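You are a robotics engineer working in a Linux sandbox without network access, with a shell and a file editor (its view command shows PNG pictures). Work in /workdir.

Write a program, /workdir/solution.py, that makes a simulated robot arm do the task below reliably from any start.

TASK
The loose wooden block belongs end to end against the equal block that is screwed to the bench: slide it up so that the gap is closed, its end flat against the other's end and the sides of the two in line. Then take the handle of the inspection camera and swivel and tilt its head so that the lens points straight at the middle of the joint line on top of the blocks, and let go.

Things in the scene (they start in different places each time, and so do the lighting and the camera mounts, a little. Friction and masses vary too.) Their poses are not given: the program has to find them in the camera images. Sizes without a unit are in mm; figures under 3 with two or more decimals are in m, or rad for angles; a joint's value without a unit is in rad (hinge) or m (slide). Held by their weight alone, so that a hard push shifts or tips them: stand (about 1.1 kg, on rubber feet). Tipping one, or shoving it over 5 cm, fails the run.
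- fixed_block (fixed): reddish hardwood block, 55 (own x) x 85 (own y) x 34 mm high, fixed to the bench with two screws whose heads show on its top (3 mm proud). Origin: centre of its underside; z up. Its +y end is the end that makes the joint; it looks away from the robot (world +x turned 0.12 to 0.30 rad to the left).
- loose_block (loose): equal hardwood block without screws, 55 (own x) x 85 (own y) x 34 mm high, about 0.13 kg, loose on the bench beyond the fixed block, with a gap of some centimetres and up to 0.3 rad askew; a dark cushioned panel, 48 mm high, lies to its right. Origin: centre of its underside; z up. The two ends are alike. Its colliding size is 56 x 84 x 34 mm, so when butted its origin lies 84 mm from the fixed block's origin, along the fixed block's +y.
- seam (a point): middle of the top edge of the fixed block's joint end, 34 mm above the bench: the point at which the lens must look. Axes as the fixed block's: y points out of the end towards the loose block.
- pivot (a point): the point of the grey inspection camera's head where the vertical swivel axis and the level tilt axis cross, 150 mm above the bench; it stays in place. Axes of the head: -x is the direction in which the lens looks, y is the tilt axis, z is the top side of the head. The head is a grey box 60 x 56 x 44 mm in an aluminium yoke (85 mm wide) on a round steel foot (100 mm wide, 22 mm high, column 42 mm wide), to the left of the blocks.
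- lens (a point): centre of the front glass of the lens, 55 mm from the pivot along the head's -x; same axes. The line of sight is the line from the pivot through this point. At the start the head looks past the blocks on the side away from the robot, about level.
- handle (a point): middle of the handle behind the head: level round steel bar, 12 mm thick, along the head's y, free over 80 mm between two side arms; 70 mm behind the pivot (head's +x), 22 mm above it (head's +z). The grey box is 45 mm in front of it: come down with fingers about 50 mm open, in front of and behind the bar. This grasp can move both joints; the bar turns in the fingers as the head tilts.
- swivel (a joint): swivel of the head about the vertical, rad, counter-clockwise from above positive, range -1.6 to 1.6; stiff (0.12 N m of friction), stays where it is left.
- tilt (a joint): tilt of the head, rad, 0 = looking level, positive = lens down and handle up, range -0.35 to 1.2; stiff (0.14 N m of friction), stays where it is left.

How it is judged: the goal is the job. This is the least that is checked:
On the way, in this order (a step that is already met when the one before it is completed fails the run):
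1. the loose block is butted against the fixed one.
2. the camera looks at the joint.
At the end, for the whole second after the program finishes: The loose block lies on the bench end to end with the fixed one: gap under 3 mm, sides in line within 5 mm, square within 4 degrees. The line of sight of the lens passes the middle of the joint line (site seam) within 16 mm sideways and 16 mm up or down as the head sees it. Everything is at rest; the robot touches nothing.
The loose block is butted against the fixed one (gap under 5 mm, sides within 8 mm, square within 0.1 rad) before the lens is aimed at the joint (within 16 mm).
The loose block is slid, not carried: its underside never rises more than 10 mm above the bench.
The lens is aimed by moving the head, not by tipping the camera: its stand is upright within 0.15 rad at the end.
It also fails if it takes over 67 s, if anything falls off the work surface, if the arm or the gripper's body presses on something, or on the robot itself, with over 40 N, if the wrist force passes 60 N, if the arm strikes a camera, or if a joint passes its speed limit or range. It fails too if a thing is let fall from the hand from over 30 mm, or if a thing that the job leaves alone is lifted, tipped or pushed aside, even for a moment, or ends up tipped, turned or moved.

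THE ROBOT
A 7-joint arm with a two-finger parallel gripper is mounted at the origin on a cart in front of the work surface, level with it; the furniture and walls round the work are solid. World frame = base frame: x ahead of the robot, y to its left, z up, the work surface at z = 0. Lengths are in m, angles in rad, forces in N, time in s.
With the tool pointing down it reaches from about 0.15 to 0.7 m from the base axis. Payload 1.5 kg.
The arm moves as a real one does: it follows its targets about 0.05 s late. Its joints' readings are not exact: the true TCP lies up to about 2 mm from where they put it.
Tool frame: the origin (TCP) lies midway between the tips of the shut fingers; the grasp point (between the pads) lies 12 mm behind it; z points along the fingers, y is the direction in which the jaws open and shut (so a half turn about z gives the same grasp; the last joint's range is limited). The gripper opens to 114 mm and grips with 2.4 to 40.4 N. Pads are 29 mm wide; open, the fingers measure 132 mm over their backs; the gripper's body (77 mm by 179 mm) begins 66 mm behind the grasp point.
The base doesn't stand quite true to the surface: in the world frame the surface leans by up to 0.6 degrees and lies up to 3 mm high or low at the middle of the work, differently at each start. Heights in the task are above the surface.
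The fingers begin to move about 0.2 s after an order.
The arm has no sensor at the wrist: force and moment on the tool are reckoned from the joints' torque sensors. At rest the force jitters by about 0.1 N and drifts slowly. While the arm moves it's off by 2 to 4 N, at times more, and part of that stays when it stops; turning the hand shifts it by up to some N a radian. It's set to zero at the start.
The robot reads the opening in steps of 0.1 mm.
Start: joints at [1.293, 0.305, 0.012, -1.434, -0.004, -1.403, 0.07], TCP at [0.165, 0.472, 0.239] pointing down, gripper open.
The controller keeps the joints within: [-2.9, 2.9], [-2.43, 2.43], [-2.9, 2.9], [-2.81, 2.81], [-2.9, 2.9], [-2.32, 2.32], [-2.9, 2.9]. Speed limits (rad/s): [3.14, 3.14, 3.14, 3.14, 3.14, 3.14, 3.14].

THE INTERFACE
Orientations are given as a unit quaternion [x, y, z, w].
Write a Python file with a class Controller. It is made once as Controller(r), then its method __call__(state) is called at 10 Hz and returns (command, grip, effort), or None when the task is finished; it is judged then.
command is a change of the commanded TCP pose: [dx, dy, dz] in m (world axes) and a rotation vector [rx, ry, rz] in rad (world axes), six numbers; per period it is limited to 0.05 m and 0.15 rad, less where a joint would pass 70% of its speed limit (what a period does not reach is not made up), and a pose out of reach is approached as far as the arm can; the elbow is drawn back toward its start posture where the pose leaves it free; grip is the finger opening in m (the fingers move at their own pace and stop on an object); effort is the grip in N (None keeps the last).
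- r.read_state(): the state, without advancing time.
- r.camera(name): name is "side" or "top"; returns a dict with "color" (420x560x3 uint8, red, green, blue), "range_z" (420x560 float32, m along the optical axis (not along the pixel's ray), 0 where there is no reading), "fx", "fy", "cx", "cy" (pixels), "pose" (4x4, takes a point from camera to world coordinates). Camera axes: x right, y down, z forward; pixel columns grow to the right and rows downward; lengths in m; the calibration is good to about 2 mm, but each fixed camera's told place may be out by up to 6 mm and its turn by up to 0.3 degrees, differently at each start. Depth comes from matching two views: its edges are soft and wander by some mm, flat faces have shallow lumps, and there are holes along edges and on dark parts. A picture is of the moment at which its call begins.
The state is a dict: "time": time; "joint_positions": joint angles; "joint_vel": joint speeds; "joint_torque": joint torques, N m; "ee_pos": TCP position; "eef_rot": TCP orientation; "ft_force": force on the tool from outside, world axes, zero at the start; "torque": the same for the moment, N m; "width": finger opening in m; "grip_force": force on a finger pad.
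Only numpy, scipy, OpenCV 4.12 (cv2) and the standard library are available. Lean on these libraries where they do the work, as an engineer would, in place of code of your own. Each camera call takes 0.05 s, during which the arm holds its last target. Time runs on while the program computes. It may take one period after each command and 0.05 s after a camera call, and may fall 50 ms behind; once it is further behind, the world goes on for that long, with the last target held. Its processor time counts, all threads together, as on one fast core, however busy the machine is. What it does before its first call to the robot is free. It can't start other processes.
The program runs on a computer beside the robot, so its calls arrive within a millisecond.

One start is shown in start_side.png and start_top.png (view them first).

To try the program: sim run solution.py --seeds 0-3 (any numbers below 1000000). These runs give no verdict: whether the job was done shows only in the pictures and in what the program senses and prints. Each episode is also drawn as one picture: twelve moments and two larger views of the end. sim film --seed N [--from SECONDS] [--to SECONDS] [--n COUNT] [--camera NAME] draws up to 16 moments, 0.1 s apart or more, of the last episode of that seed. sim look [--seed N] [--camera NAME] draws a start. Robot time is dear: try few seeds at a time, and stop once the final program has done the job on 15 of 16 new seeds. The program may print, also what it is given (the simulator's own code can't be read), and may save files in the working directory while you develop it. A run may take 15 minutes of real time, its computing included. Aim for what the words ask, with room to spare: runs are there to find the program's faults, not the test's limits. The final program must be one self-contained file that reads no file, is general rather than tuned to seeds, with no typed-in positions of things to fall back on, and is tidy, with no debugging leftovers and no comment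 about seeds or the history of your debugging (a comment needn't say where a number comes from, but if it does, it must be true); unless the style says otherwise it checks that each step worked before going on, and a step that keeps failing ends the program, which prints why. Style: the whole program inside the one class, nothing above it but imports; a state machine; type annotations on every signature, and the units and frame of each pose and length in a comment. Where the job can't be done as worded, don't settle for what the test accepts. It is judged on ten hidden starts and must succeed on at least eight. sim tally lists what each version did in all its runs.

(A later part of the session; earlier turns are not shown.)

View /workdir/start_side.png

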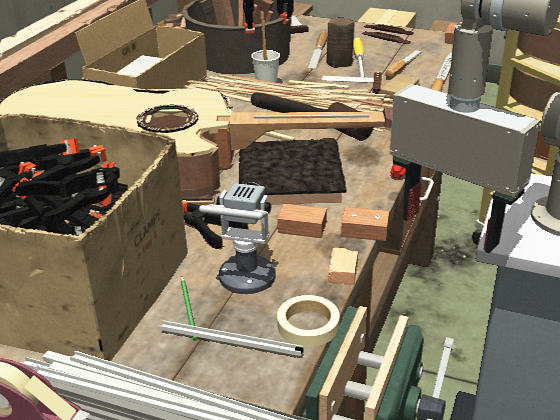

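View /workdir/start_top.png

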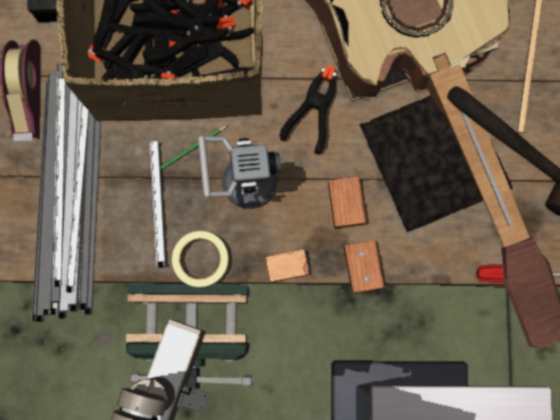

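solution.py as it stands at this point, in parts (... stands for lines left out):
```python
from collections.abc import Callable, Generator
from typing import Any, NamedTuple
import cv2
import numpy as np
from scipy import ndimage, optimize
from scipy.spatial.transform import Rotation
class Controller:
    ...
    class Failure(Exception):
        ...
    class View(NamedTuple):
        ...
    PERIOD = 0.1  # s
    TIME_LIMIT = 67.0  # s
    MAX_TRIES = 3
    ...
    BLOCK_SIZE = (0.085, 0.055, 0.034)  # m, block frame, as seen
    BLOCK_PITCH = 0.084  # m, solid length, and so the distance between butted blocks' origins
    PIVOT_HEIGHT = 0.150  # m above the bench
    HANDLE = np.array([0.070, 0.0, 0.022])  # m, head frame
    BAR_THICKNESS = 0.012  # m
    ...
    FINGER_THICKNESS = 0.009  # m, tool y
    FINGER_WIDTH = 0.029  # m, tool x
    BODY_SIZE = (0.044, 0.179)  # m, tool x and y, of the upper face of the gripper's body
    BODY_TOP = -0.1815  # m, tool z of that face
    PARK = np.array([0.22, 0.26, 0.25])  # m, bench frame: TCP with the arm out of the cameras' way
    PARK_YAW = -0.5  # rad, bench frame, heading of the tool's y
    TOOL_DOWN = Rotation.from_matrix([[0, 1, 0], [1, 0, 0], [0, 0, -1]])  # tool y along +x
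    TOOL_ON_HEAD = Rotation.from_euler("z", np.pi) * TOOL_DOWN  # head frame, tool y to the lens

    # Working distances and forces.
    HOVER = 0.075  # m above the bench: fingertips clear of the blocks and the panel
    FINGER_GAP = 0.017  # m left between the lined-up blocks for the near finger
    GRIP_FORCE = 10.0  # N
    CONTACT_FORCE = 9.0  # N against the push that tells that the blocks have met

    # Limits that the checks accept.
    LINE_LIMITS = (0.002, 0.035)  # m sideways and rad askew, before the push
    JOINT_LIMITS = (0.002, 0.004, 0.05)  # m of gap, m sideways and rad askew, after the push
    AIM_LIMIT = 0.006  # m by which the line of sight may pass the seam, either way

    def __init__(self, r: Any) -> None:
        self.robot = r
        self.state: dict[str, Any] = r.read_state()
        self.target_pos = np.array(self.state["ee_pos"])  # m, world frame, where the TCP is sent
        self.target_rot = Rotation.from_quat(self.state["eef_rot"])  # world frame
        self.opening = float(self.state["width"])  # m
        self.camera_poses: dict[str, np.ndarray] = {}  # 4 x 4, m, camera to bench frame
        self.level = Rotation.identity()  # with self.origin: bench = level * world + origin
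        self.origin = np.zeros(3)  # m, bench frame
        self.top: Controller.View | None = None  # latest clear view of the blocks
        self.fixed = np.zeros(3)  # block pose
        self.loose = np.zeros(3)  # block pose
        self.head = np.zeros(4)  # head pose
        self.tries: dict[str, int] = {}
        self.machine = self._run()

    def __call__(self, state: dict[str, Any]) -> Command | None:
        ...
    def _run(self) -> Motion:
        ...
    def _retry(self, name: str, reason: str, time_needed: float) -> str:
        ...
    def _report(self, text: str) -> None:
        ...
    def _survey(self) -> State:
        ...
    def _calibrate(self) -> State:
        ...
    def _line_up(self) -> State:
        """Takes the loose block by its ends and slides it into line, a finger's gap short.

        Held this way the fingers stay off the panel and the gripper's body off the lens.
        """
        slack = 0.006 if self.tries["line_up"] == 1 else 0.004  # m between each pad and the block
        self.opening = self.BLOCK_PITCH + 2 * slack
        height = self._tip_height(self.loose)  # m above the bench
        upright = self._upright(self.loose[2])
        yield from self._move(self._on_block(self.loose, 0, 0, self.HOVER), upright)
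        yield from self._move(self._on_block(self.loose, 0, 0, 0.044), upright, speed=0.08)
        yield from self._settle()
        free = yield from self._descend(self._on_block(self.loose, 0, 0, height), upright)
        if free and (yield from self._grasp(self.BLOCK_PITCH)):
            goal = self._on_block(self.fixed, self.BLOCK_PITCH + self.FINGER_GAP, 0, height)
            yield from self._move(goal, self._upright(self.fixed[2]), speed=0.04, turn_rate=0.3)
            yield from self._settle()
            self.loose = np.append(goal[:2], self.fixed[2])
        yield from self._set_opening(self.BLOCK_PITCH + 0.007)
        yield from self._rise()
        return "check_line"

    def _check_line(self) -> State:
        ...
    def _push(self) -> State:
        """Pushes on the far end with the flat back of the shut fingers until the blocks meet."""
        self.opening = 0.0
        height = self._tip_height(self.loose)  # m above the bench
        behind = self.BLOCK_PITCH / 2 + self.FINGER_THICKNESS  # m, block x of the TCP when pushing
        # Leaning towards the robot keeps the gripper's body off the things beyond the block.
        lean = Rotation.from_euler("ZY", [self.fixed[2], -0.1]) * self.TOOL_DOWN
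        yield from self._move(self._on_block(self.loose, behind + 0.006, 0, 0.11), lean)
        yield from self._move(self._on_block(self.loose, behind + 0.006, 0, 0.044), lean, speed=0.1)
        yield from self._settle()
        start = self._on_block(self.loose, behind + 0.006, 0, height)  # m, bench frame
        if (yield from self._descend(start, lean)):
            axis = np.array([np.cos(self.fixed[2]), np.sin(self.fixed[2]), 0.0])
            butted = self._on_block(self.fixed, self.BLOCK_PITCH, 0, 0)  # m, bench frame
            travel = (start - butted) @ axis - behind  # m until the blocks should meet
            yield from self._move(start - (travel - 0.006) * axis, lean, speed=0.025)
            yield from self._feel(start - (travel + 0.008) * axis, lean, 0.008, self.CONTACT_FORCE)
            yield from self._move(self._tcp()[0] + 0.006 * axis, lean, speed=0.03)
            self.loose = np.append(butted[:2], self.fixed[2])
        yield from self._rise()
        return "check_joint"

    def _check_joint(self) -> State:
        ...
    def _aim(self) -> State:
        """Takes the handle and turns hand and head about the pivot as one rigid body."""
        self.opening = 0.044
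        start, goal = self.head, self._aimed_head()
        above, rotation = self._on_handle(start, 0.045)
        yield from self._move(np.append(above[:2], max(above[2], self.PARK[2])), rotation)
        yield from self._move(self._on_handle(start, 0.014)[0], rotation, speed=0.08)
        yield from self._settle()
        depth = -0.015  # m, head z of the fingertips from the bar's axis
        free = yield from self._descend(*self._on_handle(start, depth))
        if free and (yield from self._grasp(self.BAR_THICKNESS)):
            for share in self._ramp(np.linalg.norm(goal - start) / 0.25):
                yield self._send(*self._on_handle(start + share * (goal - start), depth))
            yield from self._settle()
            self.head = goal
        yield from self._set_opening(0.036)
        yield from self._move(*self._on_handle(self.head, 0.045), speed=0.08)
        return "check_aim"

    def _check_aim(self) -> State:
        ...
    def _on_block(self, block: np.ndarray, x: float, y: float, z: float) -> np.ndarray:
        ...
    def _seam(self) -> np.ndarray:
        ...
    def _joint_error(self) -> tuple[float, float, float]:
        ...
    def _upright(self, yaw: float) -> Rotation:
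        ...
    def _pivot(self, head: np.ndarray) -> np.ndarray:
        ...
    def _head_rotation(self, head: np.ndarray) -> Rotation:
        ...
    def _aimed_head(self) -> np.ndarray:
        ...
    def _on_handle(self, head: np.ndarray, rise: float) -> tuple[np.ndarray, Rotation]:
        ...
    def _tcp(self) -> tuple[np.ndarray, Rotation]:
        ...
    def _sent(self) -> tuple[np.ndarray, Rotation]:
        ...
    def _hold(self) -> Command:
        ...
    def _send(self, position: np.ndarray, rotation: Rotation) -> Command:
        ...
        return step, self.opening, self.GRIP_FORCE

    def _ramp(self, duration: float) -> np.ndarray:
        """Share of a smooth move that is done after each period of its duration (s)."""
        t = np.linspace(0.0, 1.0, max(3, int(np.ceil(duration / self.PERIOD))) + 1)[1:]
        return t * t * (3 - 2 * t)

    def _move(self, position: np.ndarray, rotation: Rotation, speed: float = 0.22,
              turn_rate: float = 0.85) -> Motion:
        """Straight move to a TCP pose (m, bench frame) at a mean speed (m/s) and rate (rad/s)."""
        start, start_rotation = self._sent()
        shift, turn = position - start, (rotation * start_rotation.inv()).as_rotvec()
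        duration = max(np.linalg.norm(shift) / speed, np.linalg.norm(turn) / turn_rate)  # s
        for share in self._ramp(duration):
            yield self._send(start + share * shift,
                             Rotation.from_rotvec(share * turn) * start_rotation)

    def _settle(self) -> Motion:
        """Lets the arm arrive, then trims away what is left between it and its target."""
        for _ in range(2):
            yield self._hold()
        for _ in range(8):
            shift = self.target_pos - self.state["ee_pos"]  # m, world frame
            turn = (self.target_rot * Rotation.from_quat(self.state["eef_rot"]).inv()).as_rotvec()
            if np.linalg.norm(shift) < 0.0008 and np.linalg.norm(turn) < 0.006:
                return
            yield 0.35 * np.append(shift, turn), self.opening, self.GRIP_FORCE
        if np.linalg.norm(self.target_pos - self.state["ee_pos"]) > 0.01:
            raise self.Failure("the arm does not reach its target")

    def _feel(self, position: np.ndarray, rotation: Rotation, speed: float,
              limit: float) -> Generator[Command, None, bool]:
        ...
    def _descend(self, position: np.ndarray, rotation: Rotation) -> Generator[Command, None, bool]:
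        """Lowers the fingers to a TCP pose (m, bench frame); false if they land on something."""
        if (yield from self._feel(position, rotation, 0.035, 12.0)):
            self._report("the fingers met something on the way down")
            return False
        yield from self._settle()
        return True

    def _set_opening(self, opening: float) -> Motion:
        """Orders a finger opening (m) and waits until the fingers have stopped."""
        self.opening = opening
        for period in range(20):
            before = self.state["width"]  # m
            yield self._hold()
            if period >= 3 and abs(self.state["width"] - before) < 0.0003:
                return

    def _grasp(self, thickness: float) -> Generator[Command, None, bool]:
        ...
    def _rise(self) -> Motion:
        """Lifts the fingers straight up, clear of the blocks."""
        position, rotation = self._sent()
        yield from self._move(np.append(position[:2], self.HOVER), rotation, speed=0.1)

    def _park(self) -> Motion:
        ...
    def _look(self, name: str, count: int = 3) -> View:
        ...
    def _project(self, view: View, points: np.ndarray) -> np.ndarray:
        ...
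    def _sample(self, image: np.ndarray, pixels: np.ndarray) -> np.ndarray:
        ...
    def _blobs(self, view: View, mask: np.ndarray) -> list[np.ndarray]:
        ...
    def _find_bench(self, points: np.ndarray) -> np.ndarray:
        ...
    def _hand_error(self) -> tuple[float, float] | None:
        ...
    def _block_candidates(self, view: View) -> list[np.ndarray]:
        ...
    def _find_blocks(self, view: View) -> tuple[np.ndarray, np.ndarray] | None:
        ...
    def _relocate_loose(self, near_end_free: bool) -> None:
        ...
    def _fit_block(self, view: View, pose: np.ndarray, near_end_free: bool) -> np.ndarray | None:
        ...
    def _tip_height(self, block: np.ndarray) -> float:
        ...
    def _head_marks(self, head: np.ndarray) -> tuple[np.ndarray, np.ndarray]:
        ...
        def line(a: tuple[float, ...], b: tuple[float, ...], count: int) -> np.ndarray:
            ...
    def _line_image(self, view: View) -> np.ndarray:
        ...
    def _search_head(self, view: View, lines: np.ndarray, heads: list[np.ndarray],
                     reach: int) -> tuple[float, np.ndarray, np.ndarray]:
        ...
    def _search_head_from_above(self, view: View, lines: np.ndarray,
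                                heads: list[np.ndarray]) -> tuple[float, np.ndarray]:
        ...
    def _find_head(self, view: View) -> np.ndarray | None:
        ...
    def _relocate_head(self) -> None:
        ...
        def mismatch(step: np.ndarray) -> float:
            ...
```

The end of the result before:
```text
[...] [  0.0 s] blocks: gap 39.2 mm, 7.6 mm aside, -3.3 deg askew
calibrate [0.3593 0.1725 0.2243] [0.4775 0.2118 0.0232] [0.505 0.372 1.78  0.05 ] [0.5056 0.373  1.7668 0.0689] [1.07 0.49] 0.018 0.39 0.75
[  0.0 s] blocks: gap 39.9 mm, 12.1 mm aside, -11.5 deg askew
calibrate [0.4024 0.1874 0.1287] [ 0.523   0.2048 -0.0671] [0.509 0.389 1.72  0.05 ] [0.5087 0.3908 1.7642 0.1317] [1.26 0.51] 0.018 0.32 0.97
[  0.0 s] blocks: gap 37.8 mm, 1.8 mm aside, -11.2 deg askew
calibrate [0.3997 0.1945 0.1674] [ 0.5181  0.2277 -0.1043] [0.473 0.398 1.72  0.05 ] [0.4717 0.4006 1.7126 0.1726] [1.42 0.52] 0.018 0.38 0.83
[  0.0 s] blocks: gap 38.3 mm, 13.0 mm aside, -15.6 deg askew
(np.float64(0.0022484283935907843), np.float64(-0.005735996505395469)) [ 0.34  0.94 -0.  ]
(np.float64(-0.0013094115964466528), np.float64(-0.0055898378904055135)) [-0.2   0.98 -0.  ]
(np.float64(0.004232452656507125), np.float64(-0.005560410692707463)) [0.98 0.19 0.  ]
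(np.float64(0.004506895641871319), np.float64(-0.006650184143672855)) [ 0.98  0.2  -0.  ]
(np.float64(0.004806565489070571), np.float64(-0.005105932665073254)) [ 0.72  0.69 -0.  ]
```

```bash
cd /workdir; mkdir -p log; cat > tail.txt <<'E'

import pickle, os, time
Base=Controller
class Controller(Base):
    def __init__(s,r):
        s.L=[];s.V=[];s.cur='';super().__init__(r)
    def _look(s,name,count=3):
        v=super()._look(name,count);s.V.append(dict(name=name,t=s.state['time'],rgb=v.rgb.astype('f2'),points=v.points.astype('f4'),P=v.projection,head=s.head.copy(),loose=s.loose.copy(),fixed=s.fixed.copy(),tcp=s._tcp()));return v
    def _hand_error(s):
        e=super()._hand_error();print('hand',e and np.round(e,4));return e
    def _tip_height(s,b):
        h=super()._tip_height(b);print('tip',round(h,4));return h
    def _relocate_head(s):
        a=s.head.copy();super()._relocate_head();print('head',a.round(4),'->',s.head.round(4),'d',(s.head-a).round(4))
    def _grasp(s,t):
        ok=yield from super()._grasp(t);print('grasp',s.state['width'],s.state['ft_force'].round(1));return ok
    def _feel(s,p,r,v,l):
        h=yield from super()._feel(p,r,v,l)
        if v<.02: print('push',h,'tcp along',round(float((s._tcp()[0][:2]-s.fixed[:2])@[np.cos(s.fixed[2]),np.sin(s.fixed[2])]),4),s.state['ft_force'].round(1))
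        return h
    def __call__(s,st):
        prev=s._sent()[0]
        c=super().__call__(st)
        s.L.append(dict(st=st,sent=prev,tcp=s._tcp()[0],n=sum(s.tries.values()),c=c))
        if c is None:
            k='%d_%d'%(round(s.fixed[0]*1e4),round(s.fixed[1]*1e4));print('log',k,s.fixed.round(3),s.tries)
            pickle.dump((s.L,s.V,s.head,s.fixed,s.loose),open('/workdir/log/%s.pkl'%k,'wb'))
        return c
E
cat solution.py tail.txt > dev.py; sim run dev.py --seeds 0
```

```text
seed 0: ran (45.59 s, 0.29 s of it while the program computed)
  peaks (forces smoothed over 0.04 s; joint_speed as a share of its limit): {'wrist_N': 9.46, 'joint_speed': 0.4}
  printed:
    hand [ 0.0039 -0.0063]
    hand [-0.0009 -0.0059]
    tip 0.018
    grasp 0.084966 [-0.7  0.9  0.8]
    [ 12.9 s] blocks: gap 12.2 mm, 3.4 mm aside, 0.4 deg askew
    [ 12.9 s] the blocks are not in line; repeating line_up
    tip 0.018
    grasp 0.084966 [2.7 3.1 2.5]
    [ 21.9 s] blocks: gap 17.0 mm, 0.9 mm aside, -0.5 deg askew
    tip 0.018
    push True tcp along 0.1389 [ 6.   4.3 -1. ]
    [ 30.9 s] blocks: gap 1.1 mm, -0.1 mm aside, -0.3 deg askew
    head [0.4994 0.4012 1.78   0.05  ] -> [ 0.5003  0.3992  1.771  -0.0691] d [ 0.0009 -0.0019 -0.009  -0.1191]
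    grasp 0.011729999999999999 [ 0.9 -1.9  0.1]
    head [0.5003 0.3992 1.278  0.4772] -> [0.5008 0.3988 1.2897 0.4914] d [ 0.0005 -0.0004  0.0117  0.0142]
    [ 43.9 s] line of sight: 3.3 mm aside, 3.5 mm below
    [ 43.9 s] done
    log 3938_1793 [0.394 0.179 0.121] {'survey': 1, 'calibrate': 1, 'line_up': 2, 'check_line': 2, 'push': 1, 'check_joint': 1, 'aim': 1, 'check_aim': 1}
seed 0 drawn, picture: /workdir/pics/film_8_0.png
1 run
```

View /workdir/pics/film_8_0.png

```bash
cd /workdir; cat > tr.py <<'E'
import pickle,sys,numpy as np
np.set_printoptions(suppress=True,linewidth=200)
L=pickle.load(open('log/%s.pkl'%sys.argv[1],'rb'))[0]
for l in L:
    s=l['st']
    if any(float(a)<=s['time']<=float(b) for a,b in zip(sys.argv[2::2],sys.argv[3::2])):
        print('%.1f'%s['time'],l['n'],(l['sent']*1e3).round(1),((l['tcp']-l['sent'])*1e3).round(1),s['ft_force'].round(1),round(s['width']*1e3,1))
E
python3 tr.py 3938_1793 2 11.5 24.5 29 34 41.5
```

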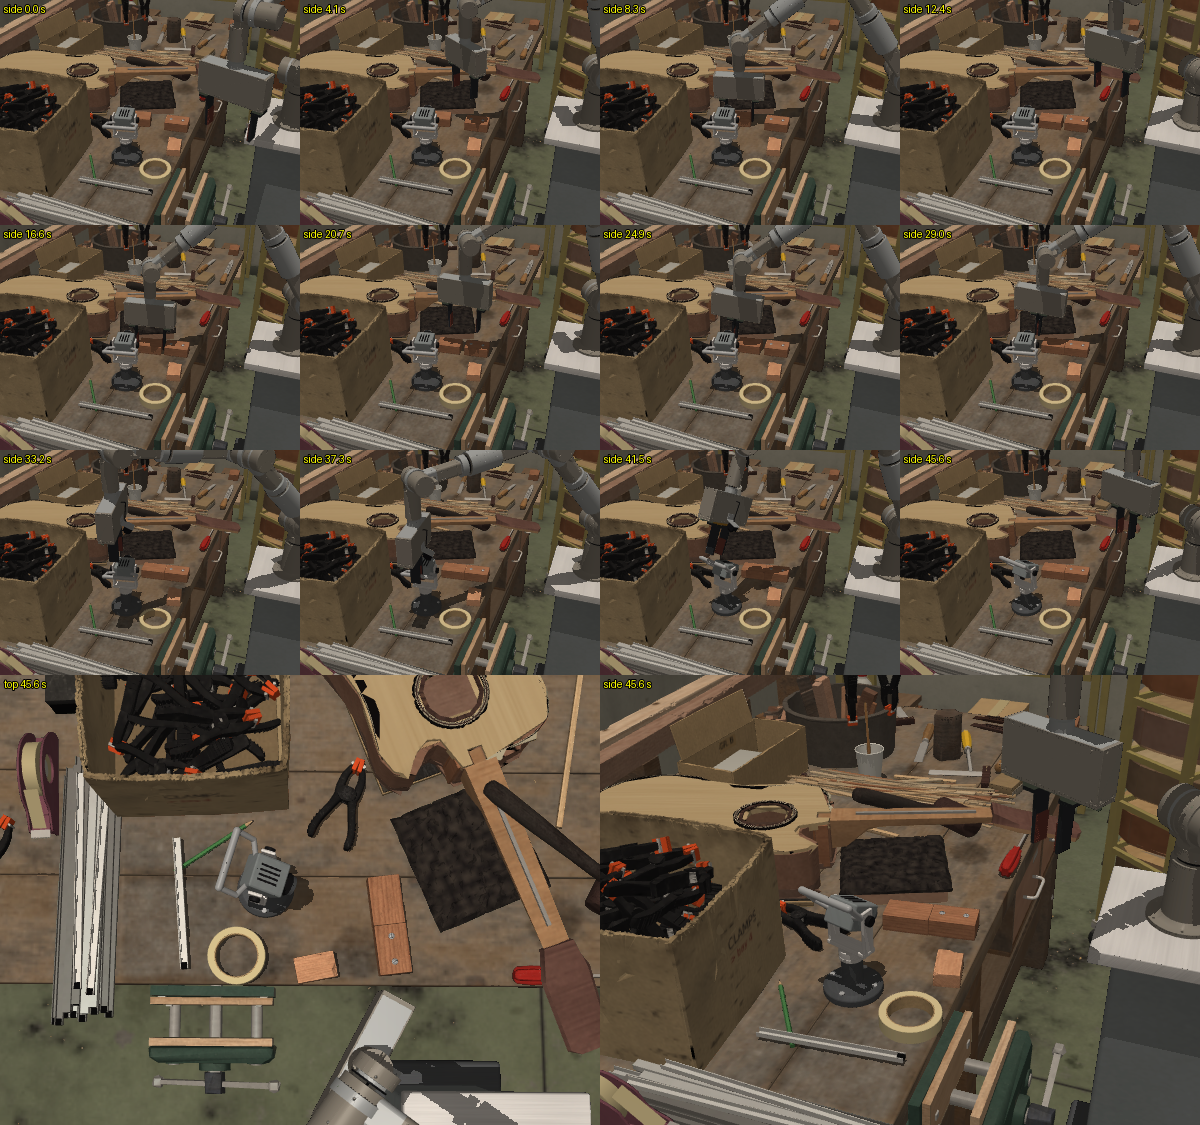

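```text
2.0 2 [427.  193.4 142.8] [-2.   0.1  4.5] [ 0.5 -1.4 -0.4] 96.0
2.1 2 [433.3 186.7 140.7] [ 0.2 -2.3  4. ] [ 2.3 -1.1 -1.7] 96.0
2.2 2 [435.5 184.4 140. ] [ 2.6 -3.5  3.3] [ 0.7 -0.9 -0.2] 96.0
2.3 2 [435.5 184.4 140. ] [ 3.7 -2.4  2.6] [ 1.9 -1.   0. ] 96.0
2.4 2 [435.5 184.4 140. ] [ 3.6 -0.7  2.1] [ 1.2 -1.9 -1.6] 96.0
2.5 2 [435.5 184.4 140. ] [3.6 1.5 1.6] [ 2.4 -3.1 -1.3] 96.0
2.6 2 [435.5 184.4 140. ] [2.6 2.8 0.4] [ 2.9 -1.7 -0.7] 96.0
2.7 2 [435.5 184.4 140. ] [ 1.4  0.6 -0.1] [ 2.3 -1.9 -1.7] 96.0
2.8 2 [435.5 184.4 140. ] [ 0.5 -0.9  0.1] [ 1.9 -1.9 -1.1] 96.0
2.9 2 [435.5 184.4 140. ] [ 0.1 -1.3  0.4] [ 2.7 -2.  -0.7] 96.0
3.0 2 [435.5 184.4 140. ] [-0.  -1.1  0.5] [ 2.7 -1.3 -0.8] 96.0
3.1 2 [435.5 184.4 140. ] [-0.1 -0.8  0.4] [ 4.1 -1.2 -1.3] 96.0
3.2 2 [435.5 184.4 140. ] [-0.1 -0.5  0.3] [ 3.6 -2.1 -1.2] 96.0
3.4 2 [435.5 184.4 140. ] [-0.1 -0.4  0.2] [ 2.2 -2.5 -0.6] 96.0
3.5 2 [435.5 184.4 140. ] [-0.2 -0.4  0.2] [ 1.2 -0.2  0.6] 96.0
3.6 2 [435.5 184.4 140. ] [-0.2 -0.4  0.2] [ 2.  -1.9 -1.2] 96.0
3.7 2 [435.5 184.4 140. ] [-0.2 -0.4  0.2] [ 2.3 -1.4 -0.8] 96.0
3.8 2 [435.5 184.4 140. ] [-0.2 -0.4  0.2] [ 2.  -0.7 -0.2] 96.0
3.9 2 [435.5 184.4 140. ] [-0.1 -0.4  0.2] [ 0.9 -1.2 -0.2] 96.0
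4.0 2 [435.5 184.4 140. ] [-0.1 -0.5  0.2] [ 0.6 -0.1 -0.1] 96.0
4.1 2 [435.5 184.4 140. ] [-0.1 -0.5  0.2] [ 0.6  1.1 -0.2] 96.0
4.2 2 [435.5 184.4 140. ] [-0.1 -0.5  0.2] [ 0.4  1.2 -0.6] 96.0
4.3 2 [435.5 184.4 140. ] [-0.1 -0.5  0.3] [ 1.1 -0.6 -1.5] 96.0
4.4 2 [435.5 184.4 140. ] [-0.1 -0.5  0.3] [-0.7 -0.  -1.6] 96.0
4.5 2 [435.5 184.4 140. ] [-0.1 -0.5  0.3] [0.1 0.1 0.6] 96.0
4.6 2 [435.5 184.4 140. ] [-0.1 -0.5  0.3] [-1.2  1.  -1.6] 96.0
4.7 2 [435.5 184.4 140. ] [-0.1 -0.5  0.3] [-2.1  0.7 -1.1] 96.0
4.8 2 [435.5 184.4 140. ] [-0.1 -0.5  0.3] [-0.9 -0.  -2.2] 96.0
4.9 2 [435.5 184.4 140. ] [-0.1 -0.5  0.3] [-2.3 -0.4 -1.3] 96.0
5.0 2 [435.5 184.4 140. ] [-0.1 -0.5  0.3] [-3.   1.  -1.9] 96.0
5.1 2 [435.5 184.4 140. ] [-0.1 -0.5  0.3] [-2.4  0.2 -1.1] 96.0
5.2 3 [435.5 184.4 140. ] [ 3.9 -1.1  6.4] [-3.4 -0.2 -0.8] 96.0
5.3 3 [446.7 184.7 140.9] [-7.  -1.9  3.7] [-2.7  0.1 -1.6] 96.0
5.4 3 [464.3 186.5 127.7] [-10.8  -1.2   8. ] [-2.9  0.4  1.1] 96.0
5.5 3 [487.1 188.9 110.6] [-13.6  -2.4  10. ] [-3.6 -0.3 -1.3] 96.0
5.6 3 [509.9 191.2  93.4] [-12.7  -2.2   9.5] [-3.3  0.2 -0.5] 96.0
5.7 3 [527.5 193.   80.3] [-9.  -2.2  7. ] [-1.4 -0.1  0.1] 96.0
5.8 3 [534.5 193.8  75. ] [-3.8 -4.8  2.7] [-3.1  0.4 -1.6] 96.0
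5.9 3 [534.5 193.8  70.2] [ 0.6 -2.5  3. ] [-3.1  0.4 -0.4] 96.0
6.0 3 [534.5 193.8  59.5] [1.3 0.1 8. ] [-2.6  0.7 -0.8] 96.0
6.1 3 [534.5 193.8  48.8] [0.7 2.8 7. ] [-3.4  1.4 -0.1] 96.0
6.2 3 [534.5 193.8  44. ] [0.2 1.4 2.8] [-1.9 -1.  -0.8] 96.0
6.3 3 [534.5 193.8  44. ] [-0.6  0.2  0.2] [-2.9  1.5 -0.5] 96.0
6.4 3 [534.5 193.8  44. ] [-0.8 -0.3  0.2] [-2.2  0.7 -0.1] 96.0
6.5 3 [534.5 193.8  44. ] [-0.5 -0.4  0.3] [-2.9  0.9  0.2] 96.0
6.6 3 [534.5 193.8  40.7] [ 0.6 -0.1  2.3] [-3.1  0.4 -0.2] 96.0
6.7 3 [534.5 193.8  37.5] [1.2 0.3 1.9] [-1.9  1.5 -0.6] 96.0
6.8 3 [534.5 193.8  34.2] [ 0.6 -0.   1.7] [-4.1  0.6 -0.7] 96.0
6.9 3 [534.5 193.8  31. ] [ 0.3 -0.2  1.6] [-3.1  0.8  1.3] 96.0
7.0 3 [534.5 193.8  27.7] [ 0.2 -0.2  1.6] [-3.2 -0.3 -1.5] 96.0
7.1 3 [534.5 193.8  24.5] [ 0.2 -0.2  1.5] [-3.6  1.   0.2] 96.0
7.2 3 [534.5 193.8  21.2] [ 0.1 -0.2  1.5] [-2.4  1.3 -1.1] 96.0
7.3 3 [534.5 193.8  18. ] [ 0.1 -0.3  1.5] [-2.5 -1.1 -0.9] 96.0
7.4 3 [534.5 193.8  18. ] [-0.3 -0.3 -0.2] [-2.5 -0.2 -0.5] 96.0
7.5 3 [534.5 193.8  18. ] [-0.4 -0.5 -0.2] [-1.9 -0.1 -0.7] 96.0
7.6 3 [534.5 193.8  18. ] [-0.5 -0.5 -0.2] [-1.6  0.3 -0.8] 96.0
7.7 3 [534.5 193.8  18. ] [-0.5 -0.5 -0.1] [-1.4  0.7 -1.1] 96.0
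7.8 3 [534.5 193.8  18. ] [-0.5 -0.5 -0.1] [-1.2  1.  -1.2] 89.0
7.9 3 [534.5 193.8  18. ] [-0.2 -0.4 -0.1] [-0.6  0.9 -0.1] 85.0
8.0 3 [534.5 193.8  18. ] [-0.2 -0.4 -0.1] [-0.7  0.9  0.8] 85.0
8.1 3 [533.6 193.7  18. ] [ 0.7 -0.4 -0.1] [-0.3  0.9  0.4] 85.0
8.2 3 [531.  193.6  18. ] [ 3.1 -0.4 -0.1] [-1.5  0.1  6.9] 85.0
8.3 3 [527.1 193.4  18. ] [ 6.2 -0.8  0.1] [-1.8  1.   7.1] 85.0
8.4 3 [522.4 193.1  18. ] [ 7.  -2.1  0.1] [-1.1  0.7  5.9] 85.0
8.5 3 [517.  192.8  18. ] [ 7.2 -1.9  0.1] [0.3 1.9 5.7] 85.0
8.6 3 [511.5 192.5  18. ] [ 7.2 -1.8  0. ] [-0.7 -0.3  5.4] 85.0
8.7 3 [506.2 192.2  18. ] [ 7.1 -1.8  0. ] [-0.3  0.6  5.9] 85.0
8.8 3 [501.5 192.   18. ] [ 6.8 -1.7  0. ] [-0.8  0.8  5.6] 85.0
8.9 3 [497.6 191.8  18. ] [ 6.3 -1.7  0. ] [-0.1 -0.2  6. ] 85.0
9.0 3 [495.  191.6  18. ] [ 5.6 -1.7  0. ] [-1.8 -0.7  6.1] 85.0
9.1 3 [494.1 191.6  18. ] [ 4.8 -1.7 -0. ] [-1.2 -0.5  5.3] 85.0
9.2 3 [494.1 191.6  18. ] [ 4.3 -1.8 -0. ] [-0.6  0.3  6.5] 85.0
9.3 3 [494.1 191.6  18. ] [ 4.3 -1.8 -0. ] [-0.7  0.3  6.6] 85.0
9.4 3 [494.1 191.6  18. ] [ 4.  -1.7 -0. ] [-1.2 -0.1  5.7] 85.0
9.5 3 [494.1 191.6  18. ] [ 2.8 -1.5 -0.1] [ 0.3 -0.5  4.4] 85.0
9.6 3 [494.1 191.6  18. ] [ 1.5 -1.2 -0.1] [-1.3 -0.7  5.4] 85.0
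9.7 3 [494.1 191.6  18. ] [ 0.8 -1.  -0.2] [-1.2 -1.7  5. ] 85.0
9.8 3 [494.1 191.6  18. ] [ 0.5 -0.9 -0.2] [-0.7 -1.9  5.2] 85.0
9.9 3 [494.1 191.6  18. ] [ 0.3 -0.9 -0.2] [-0.9 -1.8  5.5] 85.0
10.0 3 [494.1 191.6  18. ] [ 0.2 -0.9 -0.2] [-1.3 -2.2  4.8] 85.0
10.1 3 [494.1 191.6  18. ] [-1.   0.1 -0.1] [-1.2  0.8  5.7] 85.0
10.2 3 [494.1 191.6  18. ] [-2.6  1.1 -0. ] [-1.4 -0.9  2.6] 85.0
10.3 3 [494.1 191.6  18. ] [-3.7  1.8  0. ] [-0.7 -1.1  3.5] 85.0
10.4 3 [494.1 191.6  18. ] [-5.1  3.7 -0.7] [ 1.1  1.  -1.8] 89.8
10.5 3 [494.1 191.6  18. ] [-4.5  3.3 -0.6] [ 1.1  1.7 -1.4] 90.8
10.6 3 [494.1 191.6  18. ] [-4.5  3.3 -0.6] [ 1.2  0.7 -1.7] 91.0
10.7 3 [494.1 191.6  22.2] [-4.5  3.3 -3.5] [ 2.  1. -4.] 91.0
10.8 3 [494.1 191.6  32.8] [-4.6  2.8 -7. ] [ 3.   1.6 -5.4] 91.0
10.9 3 [494.1 191.6  46.5] [-5.5  2.2 -8.1] [ 3.9  1.7 -2.8] 91.0
11.0 3 [494.1 191.6  60.2] [-13.2   3.4  -8.7] [-2.9  0.8 -1.8] 91.0
11.1 3 [494.1 191.6  70.8] [-10.4   5.6  -6.2] [-2.9 -0.2 -1.6] 91.0
11.2 4 [494.1 191.6  75. ] [-8.9  4.8 -2.2] [-2.6  0.4 -0.8] 91.0
11.3 4 [491.  192.3  77. ] [-5.5  4.2 -0.9] [-2.5  0.7 -1.6] 91.0
11.4 4 [482.3 194.5  82.5] [ 1.3  1.4 -1.7] [-0.5 -0.3 -1.7] 91.0
24.5 7 [550.6 198.9  44. ] [-0.   2.2  0.3] [-4.1  1.7 -0.5] 0.5
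24.6 7 [550.6 198.9  44. ] [0.3 1.8 0.3] [-3.   2.3  0.1] 0.5
24.7 7 [550.6 198.9  44. ] [0.3 1.4 0. ] [-3.8  1.8 -0.2] 0.5
24.8 7 [550.6 198.9  44. ] [ 0.1  0.5 -0.3] [-3.3  2.  -0.3] 0.5
24.9 7 [550.6 198.9  40.7] [0.3 0.3 2.2] [-3.3  1.1  0.4] 0.5
25.0 7 [550.6 198.9  37.5] [0.3 0.4 2.7] [-1.7 -0.4 -0.5] 0.5
25.1 7 [550.6 198.9  34.2] [0.2 0.5 2.5] [-1.4  0.9 -0.5] 0.5
25.2 7 [550.6 198.9  31. ] [0.1 0.4 2.3] [-3.5  0.8 -0.8] 0.5
25.3 7 [550.6 198.9  27.7] [0.1 0.4 2.1] [-2.4  1.8  0.4] 0.5
25.4 7 [550.6 198.9  24.5] [0.  0.4 1.9] [-0.7  0.5  0.2] 0.5
25.5 7 [550.6 198.9  21.2] [0.  0.4 1.9] [-3.4  0.3  1. ] 0.5
25.6 7 [550.6 198.9  18. ] [0.  0.4 1.8] [-1.5  0.6 -0.3] 0.5
25.7 7 [550.6 198.9  18. ] [-0.4  0.3 -0. ] [-2.7  0.2  0.9] 0.5
25.8 7 [550.6 198.9  18. ] [-0.2  0.3 -0. ] [-2.9  0.2  0.7] 0.5
25.9 7 [549.6 198.8  18. ] [ 0.5  0.3 -0.3] [-1.9  0.9  0.1] 0.5
26.0 7 [547.2 198.5  18. ] [ 0.9 -0.3 -2.1] [-2.   1.5  1.4] 0.5
26.1 7 [543.9 198.1  18. ] [ 1.4 -0.8 -2.6] [-1.3  0.1 -0.5] 0.5
26.2 7 [540.4 197.7  18. ] [ 1.4 -0.8 -2.1] [-2.5 -0.4 -2.2] 0.5
26.3 7 [537.1 197.3  18. ] [ 1.4 -0.3 -1.2] [-1.8 -0.3 -1.3] 0.5
26.4 7 [534.7 197.   18. ] [ 0.9  0.5 -0.4] [-3.2 -0.1 -0.6] 0.5
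26.5 7 [533.7 196.9  18. ] [-0.2  1.7  0. ] [-2.6  0.2  0. ] 0.5
26.6 7 [533.  196.8  18. ] [-0.   1.5  0.3] [-2.3 -0.6 -1.5] 0.5
26.7 7 [532.2 196.7  18. ] [0.1 1.2 0.3] [-2.3  0.4 -1.5] 0.5
26.8 7 [531.4 196.6  18. ] [0.2 0.9 0.4] [-1.3 -0.4 -1.1] 0.5
26.9 7 [530.6 196.5  18. ] [0.9 1.  0.5] [-1.5 -0.3 -1.4] 0.5
27.0 7 [529.9 196.4  18. ] [1.7 1.2 0.5] [-1.3  0.2 -1.4] 0.5
27.1 7 [529.1 196.3  18. ] [2.4 1.3 0.7] [ 0.7  0.6 -2.2] 0.5
27.2 7 [528.3 196.2  18. ] [3.2 1.3 1.2] [ 1.3  1.8 -1.7] 0.5
27.3 7 [527.6 196.1  18. ] [3.9 1.3 1.6] [ 3.5  1.8 -2.8] 0.5
27.4 7 [526.8 196.   18. ] [4.7 1.4 2. ] [ 5.2  2.9 -1.7] 0.5
27.5 7 [526.  195.9  18. ] [5.5 1.3 2.4] [ 4.9  3.3 -1. ] 0.5
27.6 7 [525.2 195.8  18. ] [6.3 1.3 2.8] [ 5.   3.8 -1.1] 0.5
27.7 7 [524.5 195.7  18. ] [7.1 1.4 3.1] [ 5.6  3.6 -1.4] 0.5
27.8 7 [523.7 195.6  18. ] [7.9 1.3 3.4] [ 5.   2.8 -1.2] 0.5
27.9 7 [522.9 195.5  18. ] [8.7 1.3 3.8] [ 6.   4.3 -1. ] 0.5
28.0 7 [524.  195.7  18.3] [7.6 1.  3.6] [ 5.1  3.7 -1. ] 0.5
28.1 7 [526.7 196.1  19. ] [4.8 0.6 3.8] [ 4.3  3.1 -0.6] 0.5
28.2 7 [530.2 196.6  19.9] [ 1.3 -0.4  4.1] [ 1.3  2.2 -2. ] 0.5
28.3 7 [533.8 197.1  20.8] [-2.1 -1.5  2.9] [-0.7  1.3 -1. ] 0.5
28.4 7 [536.5 197.4  21.5] [-5.3 -2.2  1.2] [-1.   0.9 -0.8] 0.5
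28.5 7 [537.5 197.6  21.8] [-3.9 -1.1  0.5] [-1.7 -0.2  0.2] 0.5
28.6 7 [537.5 197.6  25.7] [-2.8 -0.3 -2.4] [-1.9  0.9 -0.7] 0.5
28.7 7 [537.5 197.6  35.6] [-3.8 -0.  -8.5] [-2.1  1.  -1.4] 0.5
28.8 7 [537.5 197.6  48.4] [-2.3  0.4 -9.1] [-3.4  1.9 -2.6] 0.5
28.9 7 [537.5 197.6  61.2] [-0.9  0.4 -7.3] [-2.2  1.  -0.7] 0.5
34.0 9 [485.9 470.1 181.1] [-0.1  1.1 -0.5] [ 2.4 -1.4 -1.1] 44.0
34.1 9 [485.9 470.1 181.1] [0.9 0.  0.6] [ 2.4 -1.3  0.1] 44.0
34.2 9 [485.9 470.1 181.1] [ 1.  -0.3  0.7] [ 2.2 -1.9 -0.1] 44.0
34.4 9 [485.9 470.1 181.1] [ 0.3 -0.1  0.3] [ 4.  -2.6 -0.7] 44.0
34.5 9 [485.9 469.9 177.9] [-0.3  0.5  2. ] [ 1.5 -2.7  0.4] 44.0
34.5 9 [486.  469.7 174.7] [-1.   0.9  1.7] [ 1.4 -2.6  1.2] 44.0
34.6 9 [486.  469.4 171.4] [-0.8  0.7  1.6] [ 2.9 -1.   1.2] 44.0
34.8 9 [486.1 469.2 168.2] [-0.7  0.7  1.7] [ 2.5 -2.6 -0. ] 44.0
34.9 9 [486.1 469.  165. ] [-0.7  0.6  1.8] [ 2.3 -2.2 -0.4] 44.0
35.0 9 [486.2 468.8 161.8] [-0.6  0.6  2. ] [ 3.1 -1.7 -1. ] 44.0
35.0 9 [486.2 468.6 158.6] [-0.6  0.6  2.3] [ 2.8 -1.8 -0.4] 44.0
35.1 9 [486.2 468.4 155.4] [-0.6  0.7  2.6] [ 2.3 -2.3 -1.7] 44.0
35.2 9 [486.3 468.1 152.2] [-0.6  0.7  2.9] [ 2.1 -2.6  0.3] 44.0
35.4 9 [486.3 468.1 152.2] [-0.7  0.5  1.4] [ 1.9 -2.  -0. ] 44.0
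35.5 9 [486.3 468.1 152.2] [-0.6  0.6  1.4] [ 1.8 -2.6 -0.9] 44.0
35.5 9 [486.3 468.1 152.2] [-0.5  0.6  1.3] [ 1.8 -3.1 -0.4] 44.0
35.6 9 [486.3 468.1 152.2] [-0.2  0.4  1.2] [ 2.4 -2.8 -0.9] 44.0
35.8 9 [486.3 468.1 152.2] [-0.1  0.1  0.2] [ 1.5 -2.7 -0. ] 44.0
35.9 9 [486.3 468.1 152.2] [-0.1  0.  -0.6] [-0.3 -2.5  0.3] 44.0
36.0 9 [486.3 468.1 152.2] [-0.2  0.  -1. ] [ 0.9 -2.4  1. ] 44.0
36.0 9 [486.3 468.1 152.2] [-0.2  0.  -1.2] [ 1.5 -2.6  1.8] 37.0
36.1 9 [486.3 468.1 152.2] [-0.2  0.  -1.3] [ 1.9 -2.2  1.7] 26.2
36.2 9 [486.3 468.1 152.2] [-0.2  0.  -1.4] [ 2.4 -2.1  1.5] 15.0
36.4 9 [486.3 468.1 152.2] [-0.  -0.8 -1.4] [ 0.4 -1.2  0.1] 11.7
36.5 9 [486.3 468.1 152.2] [-0.1 -0.8 -1.4] [ 0.9 -1.9  0.1] 11.7
36.5 9 [486.4 468.2 152.3] [-0.2 -0.8 -1.6] [ 1.1 -1.5  1.4] 11.7
36.6 9 [486.7 468.2 152.6] [-0.6 -0.7 -2.4] [ 0.4 -1.9  1.9] 11.7
36.8 9 [487.3 468.3 153.2] [-1.1 -0.5 -4. ] [ 0.9 -2.6  1.9] 11.7
36.9 9 [488.  468.4 154. ] [-1.9 -0.4 -5. ] [ 1.7 -2.   2.6] 11.7
37.0 9 [488.8 468.5 155. ] [-2.  -0.2 -5.7] [ 1.5 -1.6 -1. ] 11.7
37.0 9 [489.9 468.5 156.1] [-1.9 -0.1 -5.3] [ 1.6 -3.3 -2.5] 11.7
37.1 9 [491.1 468.6 157.4] [-1.6 -0.1 -4.5] [ 1.1 -2.1 -2. ] 11.7
37.2 9 [492.4 468.6 158.9] [-1.3 -0.  -3.9] [ 2.2 -2.7 -3.3] 11.7
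37.4 9 [493.8 468.5 160.4] [-1.1  0.  -3.4] [ 2.7 -2.4 -3.5] 11.7
37.5 9 [495.3 468.4 162.1] [-0.9 -0.  -3. ] [ 3.2 -2.2 -2.6] 11.7
37.5 9 [496.8 468.1 163.8] [-0.7 -0.1 -2.5] [ 2.1 -2.2 -4.1] 11.7
37.6 9 [498.4 467.8 165.5] [-0.5 -0.2 -2.3] [ 1.2 -1.6 -2.4] 11.7
37.8 9 [500.1 467.4 167.4] [-0.3 -0.3 -2.1] [ 3.6 -2.2 -2.6] 11.7
37.9 9 [501.7 466.9 169.2] [-0.3 -0.4 -2. ] [ 3.1 -2.3 -3.4] 11.7
38.0 9 [503.4 466.3 171. ] [-0.3 -0.5 -2. ] [ 3.1 -1.  -4.5] 11.7
38.0 9 [505.  465.6 172.9] [-0.2 -0.6 -2. ] [ 3.1 -2.1 -3.9] 11.7
38.1 9 [506.5 464.8 174.7] [ 0.1 -1.  -2.1] [ 3.9 -3.7 -3.3] 11.7
38.2 9 [508.  464.  176.4] [ 0.3 -1.4 -2. ] [ 3.9 -3.5 -4. ] 11.7
38.4 9 [509.4 463.1 178.1] [ 0.4 -1.7 -2.1] [ 3.5 -2.1 -1.9] 11.7
38.5 9 [510.8 462.2 179.7] [ 0.7 -2.1 -2. ] [ 2.9 -2.8 -4.8] 11.7
38.5 9 [512.  461.2 181.2] [ 1.1 -2.6 -2. ] [ 3.1 -2.8 -3.9] 11.7
38.6 9 [513.1 460.3 182.5] [ 1.3 -2.8 -1.9] [ 3.1 -1.4 -4.2] 11.7
38.8 9 [514.  459.4 183.8] [ 1.5 -2.9 -1.9] [ 4.7 -4.1 -3.8] 11.7
38.9 9 [514.9 458.5 185. ] [ 1.2 -2.7 -2.1] [ 3.5 -4.4 -3.8] 11.7
39.0 9 [515.6 457.7 186. ] [ 1.5 -3.  -1.9] [ 4.1 -2.  -2.9] 11.7
39.0 9 [516.2 457.  186.8] [ 1.4 -2.9 -1.9] [ 2.2 -3.2 -2.5] 11.7
39.1 9 [516.7 456.5 187.5] [ 1.3 -2.8 -1.9] [ 3.5 -2.6 -3.5] 11.7
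39.2 9 [517. 456. 188.] [ 1.  -2.5 -2. ] [ 2.7 -5.4 -3.5] 11.7
39.4 9 [517.2 455.8 188.3] [ 0.7 -2.1 -2.1] [ 2.9 -4.2 -4.1] 11.7
39.5 9 [517.3 455.7 188.4] [ 0.5 -1.8 -2. ] [ 3.7 -6.  -3.1] 11.7
39.5 9 [517.3 455.7 188.4] [ 0.2 -1.3 -1.9] [ 3.5 -5.  -3.7] 11.7
39.6 9 [517.3 455.7 188.4] [-0.1 -0.8 -1.9] [ 3.1 -5.1 -2.7] 11.7
39.8 9 [517.3 455.7 188.4] [-0.3 -0.5 -1.7] [ 3.4 -5.6 -3.1] 11.7
39.9 9 [517.3 455.7 188.4] [-0.4 -0.1 -1.2] [ 3.2 -4.7 -3.9] 11.7
40.0 9 [517.3 455.7 188.4] [-0.6  0.5 -0.8] [ 3.5 -4.9 -5.6] 11.7
40.0 9 [517.3 455.7 188.4] [-0.7  0.8 -0.5] [ 3.8 -5.  -6.8] 11.7
40.1 9 [517.3 455.7 188.4] [-0.6  0.7 -0.3] [ 3.1 -5.3 -6.9] 11.7
40.2 9 [517.3 455.7 188.4] [-0.4  0.3 -0.1] [ 2.9 -6.  -6.8] 11.7
40.4 9 [517.3 455.7 188.4] [-0.4  0.2  0. ] [ 2.7 -5.2 -6.6] 11.7
40.5 9 [517.3 455.7 188.4] [-0.3  0.2  0.1] [ 2.2 -4.7 -6.4] 11.7
40.5 9 [517.3 455.7 188.4] [0.6 2.4 2.8] [ 3.9 -2.9 -1. ] 18.7
40.6 9 [517.3 455.7 188.4] [-1.3  5.1  4. ] [ 1.9 -2.3  1.7] 29.5
40.8 9 [517.3 455.7 188.4] [-3.5  6.9  3.9] [ 1.4 -2.2 -0.8] 35.2
40.9 9 [517.3 455.7 188.4] [-1.2  3.8  3.5] [ 1.2 -2.1  0.1] 35.9
41.0 9 [517.3 455.7 188.4] [0.8 1.3 3.4] [ 1.6 -3.5  0.2] 36.0
41.0 9 [517.  454.6 190.7] [1.7 0.6 0.9] [ 2.2 -3.3 -0.6] 36.0
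41.1 9 [516.1 451.6 196.7] [ 1.1  1.2 -3.1] [ 3.  -3.9 -1.5] 36.0
41.2 9 [514.8 447.3 205.2] [-0.5  2.1 -5.4] [ 2.  -4.1 -0.4] 36.0
41.4 9 [513.3 442.5 215. ] [-1.   3.  -5.6] [ 3.6 -1.9 -2.1] 36.0
41.5 9 [511.9 437.7 224.8] [ 0.4  2.2 -4.4] [ 3.9 -3.3 -0.7] 36.0
```

```bash
cd /workdir; cat > ed.py <<'E'
s=open('solution.py').read()
def rep(a,b):
    global s
    assert s.count(a)==1,(s.count(a),a)
    s=s.replace(a,b)
def between(a,b,new):
    global s
    i=s.index(a);j=s.index(b,i);s=s[:i]+new+s[j:]
E
cat ed.py - > e1.py <<'E'
rep('''    PARK = np''','''    START_TCP = np.array([0.165, 0.472, 0.239])  # m, world frame, the arm's first target
    PARK = np''')
between('        self.target_pos = np.array(self.state','        self.opening = float','''        self.target_pos = self.START_TCP  # m, world frame, where the TCP is sent
        jaws = Rotation.from_quat(self.state["eef_rot"]).apply([0, 1, 0])  # world frame
        self.target_rot = self._upright(np.arctan2(jaws[1], jaws[0]))  # world frame
''')
between('    def _settle(','    def _feel(','''    def _settle(self, tolerance: float = 0.001, timeout: float = 0.9) -> Motion:
        """Waits (s, at most) until the arm is still and within tolerance (m) of its target."""
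        for _ in range(round(timeout / self.PERIOD)):
            before = self.state["ee_pos"]  # m, world frame
            yield self._hold()
            error = np.linalg.norm(self.target_pos - self.state["ee_pos"])  # m
            if error < tolerance and np.linalg.norm(self.state["ee_pos"] - before) < 0.0005:
                return
        if error > 0.012:
            raise self.Failure("the arm does not reach its target")

''')
rep('''            yield from self._move(goal, self._upright(self.fixed[2]), speed=0.04, turn_rate=0.3)
            yield from self._settle()
''','''            yield from self._slide(goal, self._upright(self.fixed[2]))
''')
rep('''    def _set_opening(''','''    def _slide(self, position: np.ndarray, rotation: Rotation) -> Motion:
        """Drags the held block to a TCP pose (m, bench frame) without bearing down on it."""
        unloaded = self.state["ft_force"][2]  # N, world z
        relief = 0.0  # m, bench z, added to the target while the bench pushes back
        path = self._path(position, rotation, 0.03, 0.25)
        for period, (point, turn) in enumerate(path + [path[-1]] * 12):
            if period > len(path) and np.linalg.norm((self._tcp()[0] - point)[:2]) < 0.001:
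                break
            load = self.state["ft_force"][2] - unloaded  # N
            relief = np.clip(relief + 0.0003 * (load - 1.0), 0.0, 0.004)
            yield self._send(point + [0.0, 0.0, relief], turn)
        yield self._send(*self._tcp())

    def _swing(self, goal: np.ndarray, rise: float) -> Motion:
        """Turns the head to a pose, with the TCP rise (m, head z) above the handle's axis.

        The head cannot give along the line from pivot to hand, and a few newtons rock its stand,
        so along that line the target follows the hand.
        """
        start, pivot = self.head, self._pivot(self.head)
        shares = np.append(self._ramp(np.linalg.norm(goal - start) / 0.25), np.ones(5))
        radius = np.linalg.norm(self._tcp()[0] - pivot)  # m
        for share in shares:
            position, rotation = self._on_handle(start + share * (goal - start), rise)
            nominal = np.linalg.norm(position - pivot)  # m
            radius += 0.3 * (np.linalg.norm(self._tcp()[0] - pivot) - radius)
            radius = np.clip(radius, nominal - 0.004, nominal + 0.004)
            yield self._send(pivot + (position - pivot) * radius / nominal, rotation)
        yield self._send(*self._tcp())

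    def _set_opening(''')
between('    def _move(','    def _settle(','''    def _path(self, position: np.ndarray, rotation: Rotation, speed: float,
              turn_rate: float) -> list[tuple[np.ndarray, Rotation]]:
        """TCP poses (m, bench frame), one a period, to a pose at mean m/s and rad/s."""
        start, start_rotation = self._sent()
        shift, turn = position - start, (rotation * start_rotation.inv()).as_rotvec()
        duration = max(np.linalg.norm(shift) / speed, np.linalg.norm(turn) / turn_rate)  # s
        return [(start + share * shift, Rotation.from_rotvec(share * turn) * start_rotation)
                for share in self._ramp(duration)]

    def _move(self, position: np.ndarray, rotation: Rotation, speed: float = 0.22) -> Motion:
        """Straight move to a TCP pose (m, bench frame) at a mean speed (m/s)."""
        for pose in self._path(position, rotation, speed, 0.85):
            yield self._send(*pose)

''')
rep('''            for share in self._ramp(np.linalg.norm(goal - start) / 0.25):
                yield self._send(*self._on_handle(start + share * (goal - start), depth))
            yield from self._settle()
''','''            yield from self._swing(goal, depth)
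''')
rep("yield from self._set_opening(0.036)","yield from self._set_opening(0.040)")
rep('''        yield from self._move(np.append(position[:2], self.HOVER), rotation, speed=0.1)
''','''        yield from self._move(np.append(position[:2], 0.040), rotation, speed=0.035)
        yield from self._move(np.append(position[:2], self.HOVER), rotation, speed=0.1)
''')
rep("CONTACT_FORCE = 9.0","CONTACT_FORCE = 7.0")
rep('''(travel + 0.008) * axis, lean, 0.008''','''(travel + 0.005) * axis, lean, 0.008''')
open('solution.py','w').write(s)
E
python3 e1.py
cat > tail2.txt <<'E'

Dev=Controller
class Controller(Dev):
    def _run(s):
        yield from super()._run()
        if s.state['time']>54: return
        s.opening=0.;u=s._upright(s.fixed[2])
        yield from s._move(s._on_block(s.fixed,0,0,.09),u)
        yield from s._move(s._on_block(s.fixed,0,0,.043),u,.08);yield from s._settle()
        yield from s._feel(s._on_block(s.fixed,0,0,.024),u,.008,5.)
        print('TOUCH z',s._tcp()[0][2].round(4))
        u=s._upright(s.fixed[2]-np.pi/2)
        yield from s._move(s._on_block(s.fixed,0,0,.06),s._sent()[1]);s.opening=.08
        yield from s._move(s._on_block(s.fixed,-.02,0,.06),u);yield from s._move(s._on_block(s.fixed,-.02,0,.025),u,.06)
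        s.GRIP_FORCE=35.
        yield from s._set_opening(.03)
        d=s._tcp()[0]-s._on_block(s.fixed,-.02,0,0);print('TOUCH y',Rotation.from_euler('z',-s.fixed[2]).apply(d).round(4),s.state['width'])
        yield from s._set_opening(.08)
E
cat solution.py tail.txt tail2.txt > dev.py; sim run dev.py --seeds 0-2
```

```text
seed 0: ran (54.16 s, 0.61 s of it while the program computed)
  peaks (forces smoothed over 0.04 s; joint_speed as a share of its limit): {'wrist_N': 7.49, 'joint_speed': 0.44}
  printed:
    hand [ 0.004  -0.0058]
    hand [-0.001  -0.0053]
    tip 0.018
    grasp 0.084966 [-2.1  0.4 -0.7]
    [ 13.2 s] blocks: gap 16.1 mm, 0.3 mm aside, -0.6 deg askew
    tip 0.018
    push True tcp along 0.139 [ 4.4  2.9 -1.5]
    [ 21.9 s] blocks: gap 1.2 mm, 0.6 mm aside, -0.7 deg askew
    head [0.4994 0.4012 1.78   0.05  ] -> [ 0.5003  0.3992  1.7706 -0.0703] d [ 0.001  -0.0019 -0.0094 -0.1203]
    grasp 0.011729999999999999 [ 2.8 -2.3  0.2]
    head [0.5003 0.3992 1.2777 0.4771] -> [0.505  0.3899 1.2881 0.3813] d [ 0.0047 -0.0094  0.0103 -0.0958]
    [ 34.4 s] line of sight: 9.4 mm aside, -27.0 mm below
    [ 34.4 s] the lens does not point at the joint; repeating aim
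    grasp 0.011729999999999999 [ 2.7 -1.6 -0.3]
    head [0.505  0.3899 1.2445 0.4911] -> [0.5058 0.3892 1.2543 0.4887] d [ 0.0008 -0.0006  0.0098 -0.0025]
    [ 45.4 s] line of sight: 3.1 mm aside, -0.8 mm below
    [ 45.4 s] done
    push True tcp along -0.0002 [-2.6  1.6  6.3]
    TOUCH z 0.0364
    TOUCH y [-0.0006 -0.0016  0.0232] 0.054773999999999996
    log 3938_1793 [0.394 0.179 0.121] {'survey': 1, 'calibrate': 1, 'line_up': 1, 'check_line': 1, 'push': 1, 'check_joint': 1, 'aim': 2, 'check_aim': 2}
seed 1: ran (53.69 s, 0.54 s of it while the program computed)
  peaks (forces smoothed over 0.04 s; joint_speed as a share of its limit): {'wrist_N': 7.15, 'joint_speed': 0.51}
  printed:
    hand [ 0.0005 -0.0015]
    hand [ 0.0073 -0.0026]
    tip 0.0217
    grasp 0.084966 [2.5 1.4 0.3]
    [ 12.1 s] blocks: gap 15.9 mm, -0.6 mm aside, -0.4 deg askew
    tip 0.0201
    push True tcp along 0.1383 [8.4 6.2 0.3]
    [ 21.0 s] blocks: gap 0.8 mm, -0.3 mm aside, -0.1 deg askew
    head [0.4929 0.3812 1.72   0.05  ] -> [0.4926 0.3834 1.7508 0.1384] d [-0.0003  0.0022  0.0308  0.0884]
    grasp 0.011729999999999999 [-1.5  0.4  0.8]
    head [0.4926 0.3834 1.1544 0.5728] -> [0.49   0.3761 1.1548 0.512 ] d [-0.0026 -0.0072  0.0004 -0.0608]
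    [ 33.9 s] line of sight: 0.6 mm aside, -16.8 mm below
    [ 33.9 s] the lens does not point at the joint; repeating aim
    grasp 0.011729999999999999 [-2.6  1.1 -1.4]
    head [0.49   0.3761 1.1514 0.5929] -> [0.4899 0.376  1.1507 0.5824] d [-0.0001 -0.0001 -0.0007 -0.0105]
    [ 44.9 s] line of sight: -0.1 mm aside, -2.3 mm below
    [ 44.9 s] done
    push True tcp along -0.0002 [2.1 1.9 6.8]
    TOUCH z 0.0356
    TOUCH y [-0.0006 -0.0014  0.0231] 0.054773999999999996
    log 3796_2069 [0.38  0.207 0.291] {'survey': 1, 'calibrate': 1, 'line_up': 1, 'check_line': 1, 'push': 1, 'check_joint': 1, 'aim': 2, 'check_aim': 2}
seed 2: ran (42.64 s, 0.39 s of it while the program computed)
  peaks (forces smoothed over 0.04 s; joint_speed as a share of its limit): {'wrist_N': 7.24, 'joint_speed': 0.48}
  printed:
    hand [ 0.0054 -0.0091]
    hand [ 0.0003 -0.0096]
    tip 0.018
    grasp 0.084966 [0.6 0.1 0.8]
    [ 12.8 s] blocks: gap 16.4 mm, 0.1 mm aside, 0.1 deg askew
    tip 0.018
    push True tcp along 0.1385 [7.8 3.4 0.9]
    [ 21.4 s] blocks: gap 0.8 mm, 0.8 mm aside, -0.2 deg askew
    head [0.488  0.3944 1.66   0.05  ] -> [0.4873 0.3939 1.683  0.057 ] d [-0.0007 -0.0005  0.023   0.007 ]
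    grasp 0.011729999999999999 [-1.2 -3.1 -0.7]
    head [0.4873 0.3939 1.2364 0.4876] -> [0.4886 0.3915 1.2544 0.5067] d [ 0.0013 -0.0024  0.018   0.0191]
    [ 33.8 s] line of sight: 6.0 mm aside, 3.8 mm below
    [ 33.8 s] done
    push True tcp along -0.0001 [0.4 0.4 5.3]
    TOUCH z 0.0363
    TOUCH y [-0.0008 -0.0016  0.0233] 0.054773999999999996
    log 3739_1817 [0.374 0.182 0.134] {'survey': 1, 'calibrate': 1, 'line_up': 1, 'check_line': 1, 'push': 1, 'check_joint': 1, 'aim': 1, 'check_aim': 1}
seed 0 drawn, picture: /workdir/pics/film_11_0.png
seed 1 drawn, picture: /workdir/pics/film_11_1.png
seed 2 drawn, picture: /workdir/pics/film_11_2.png
3 run
```

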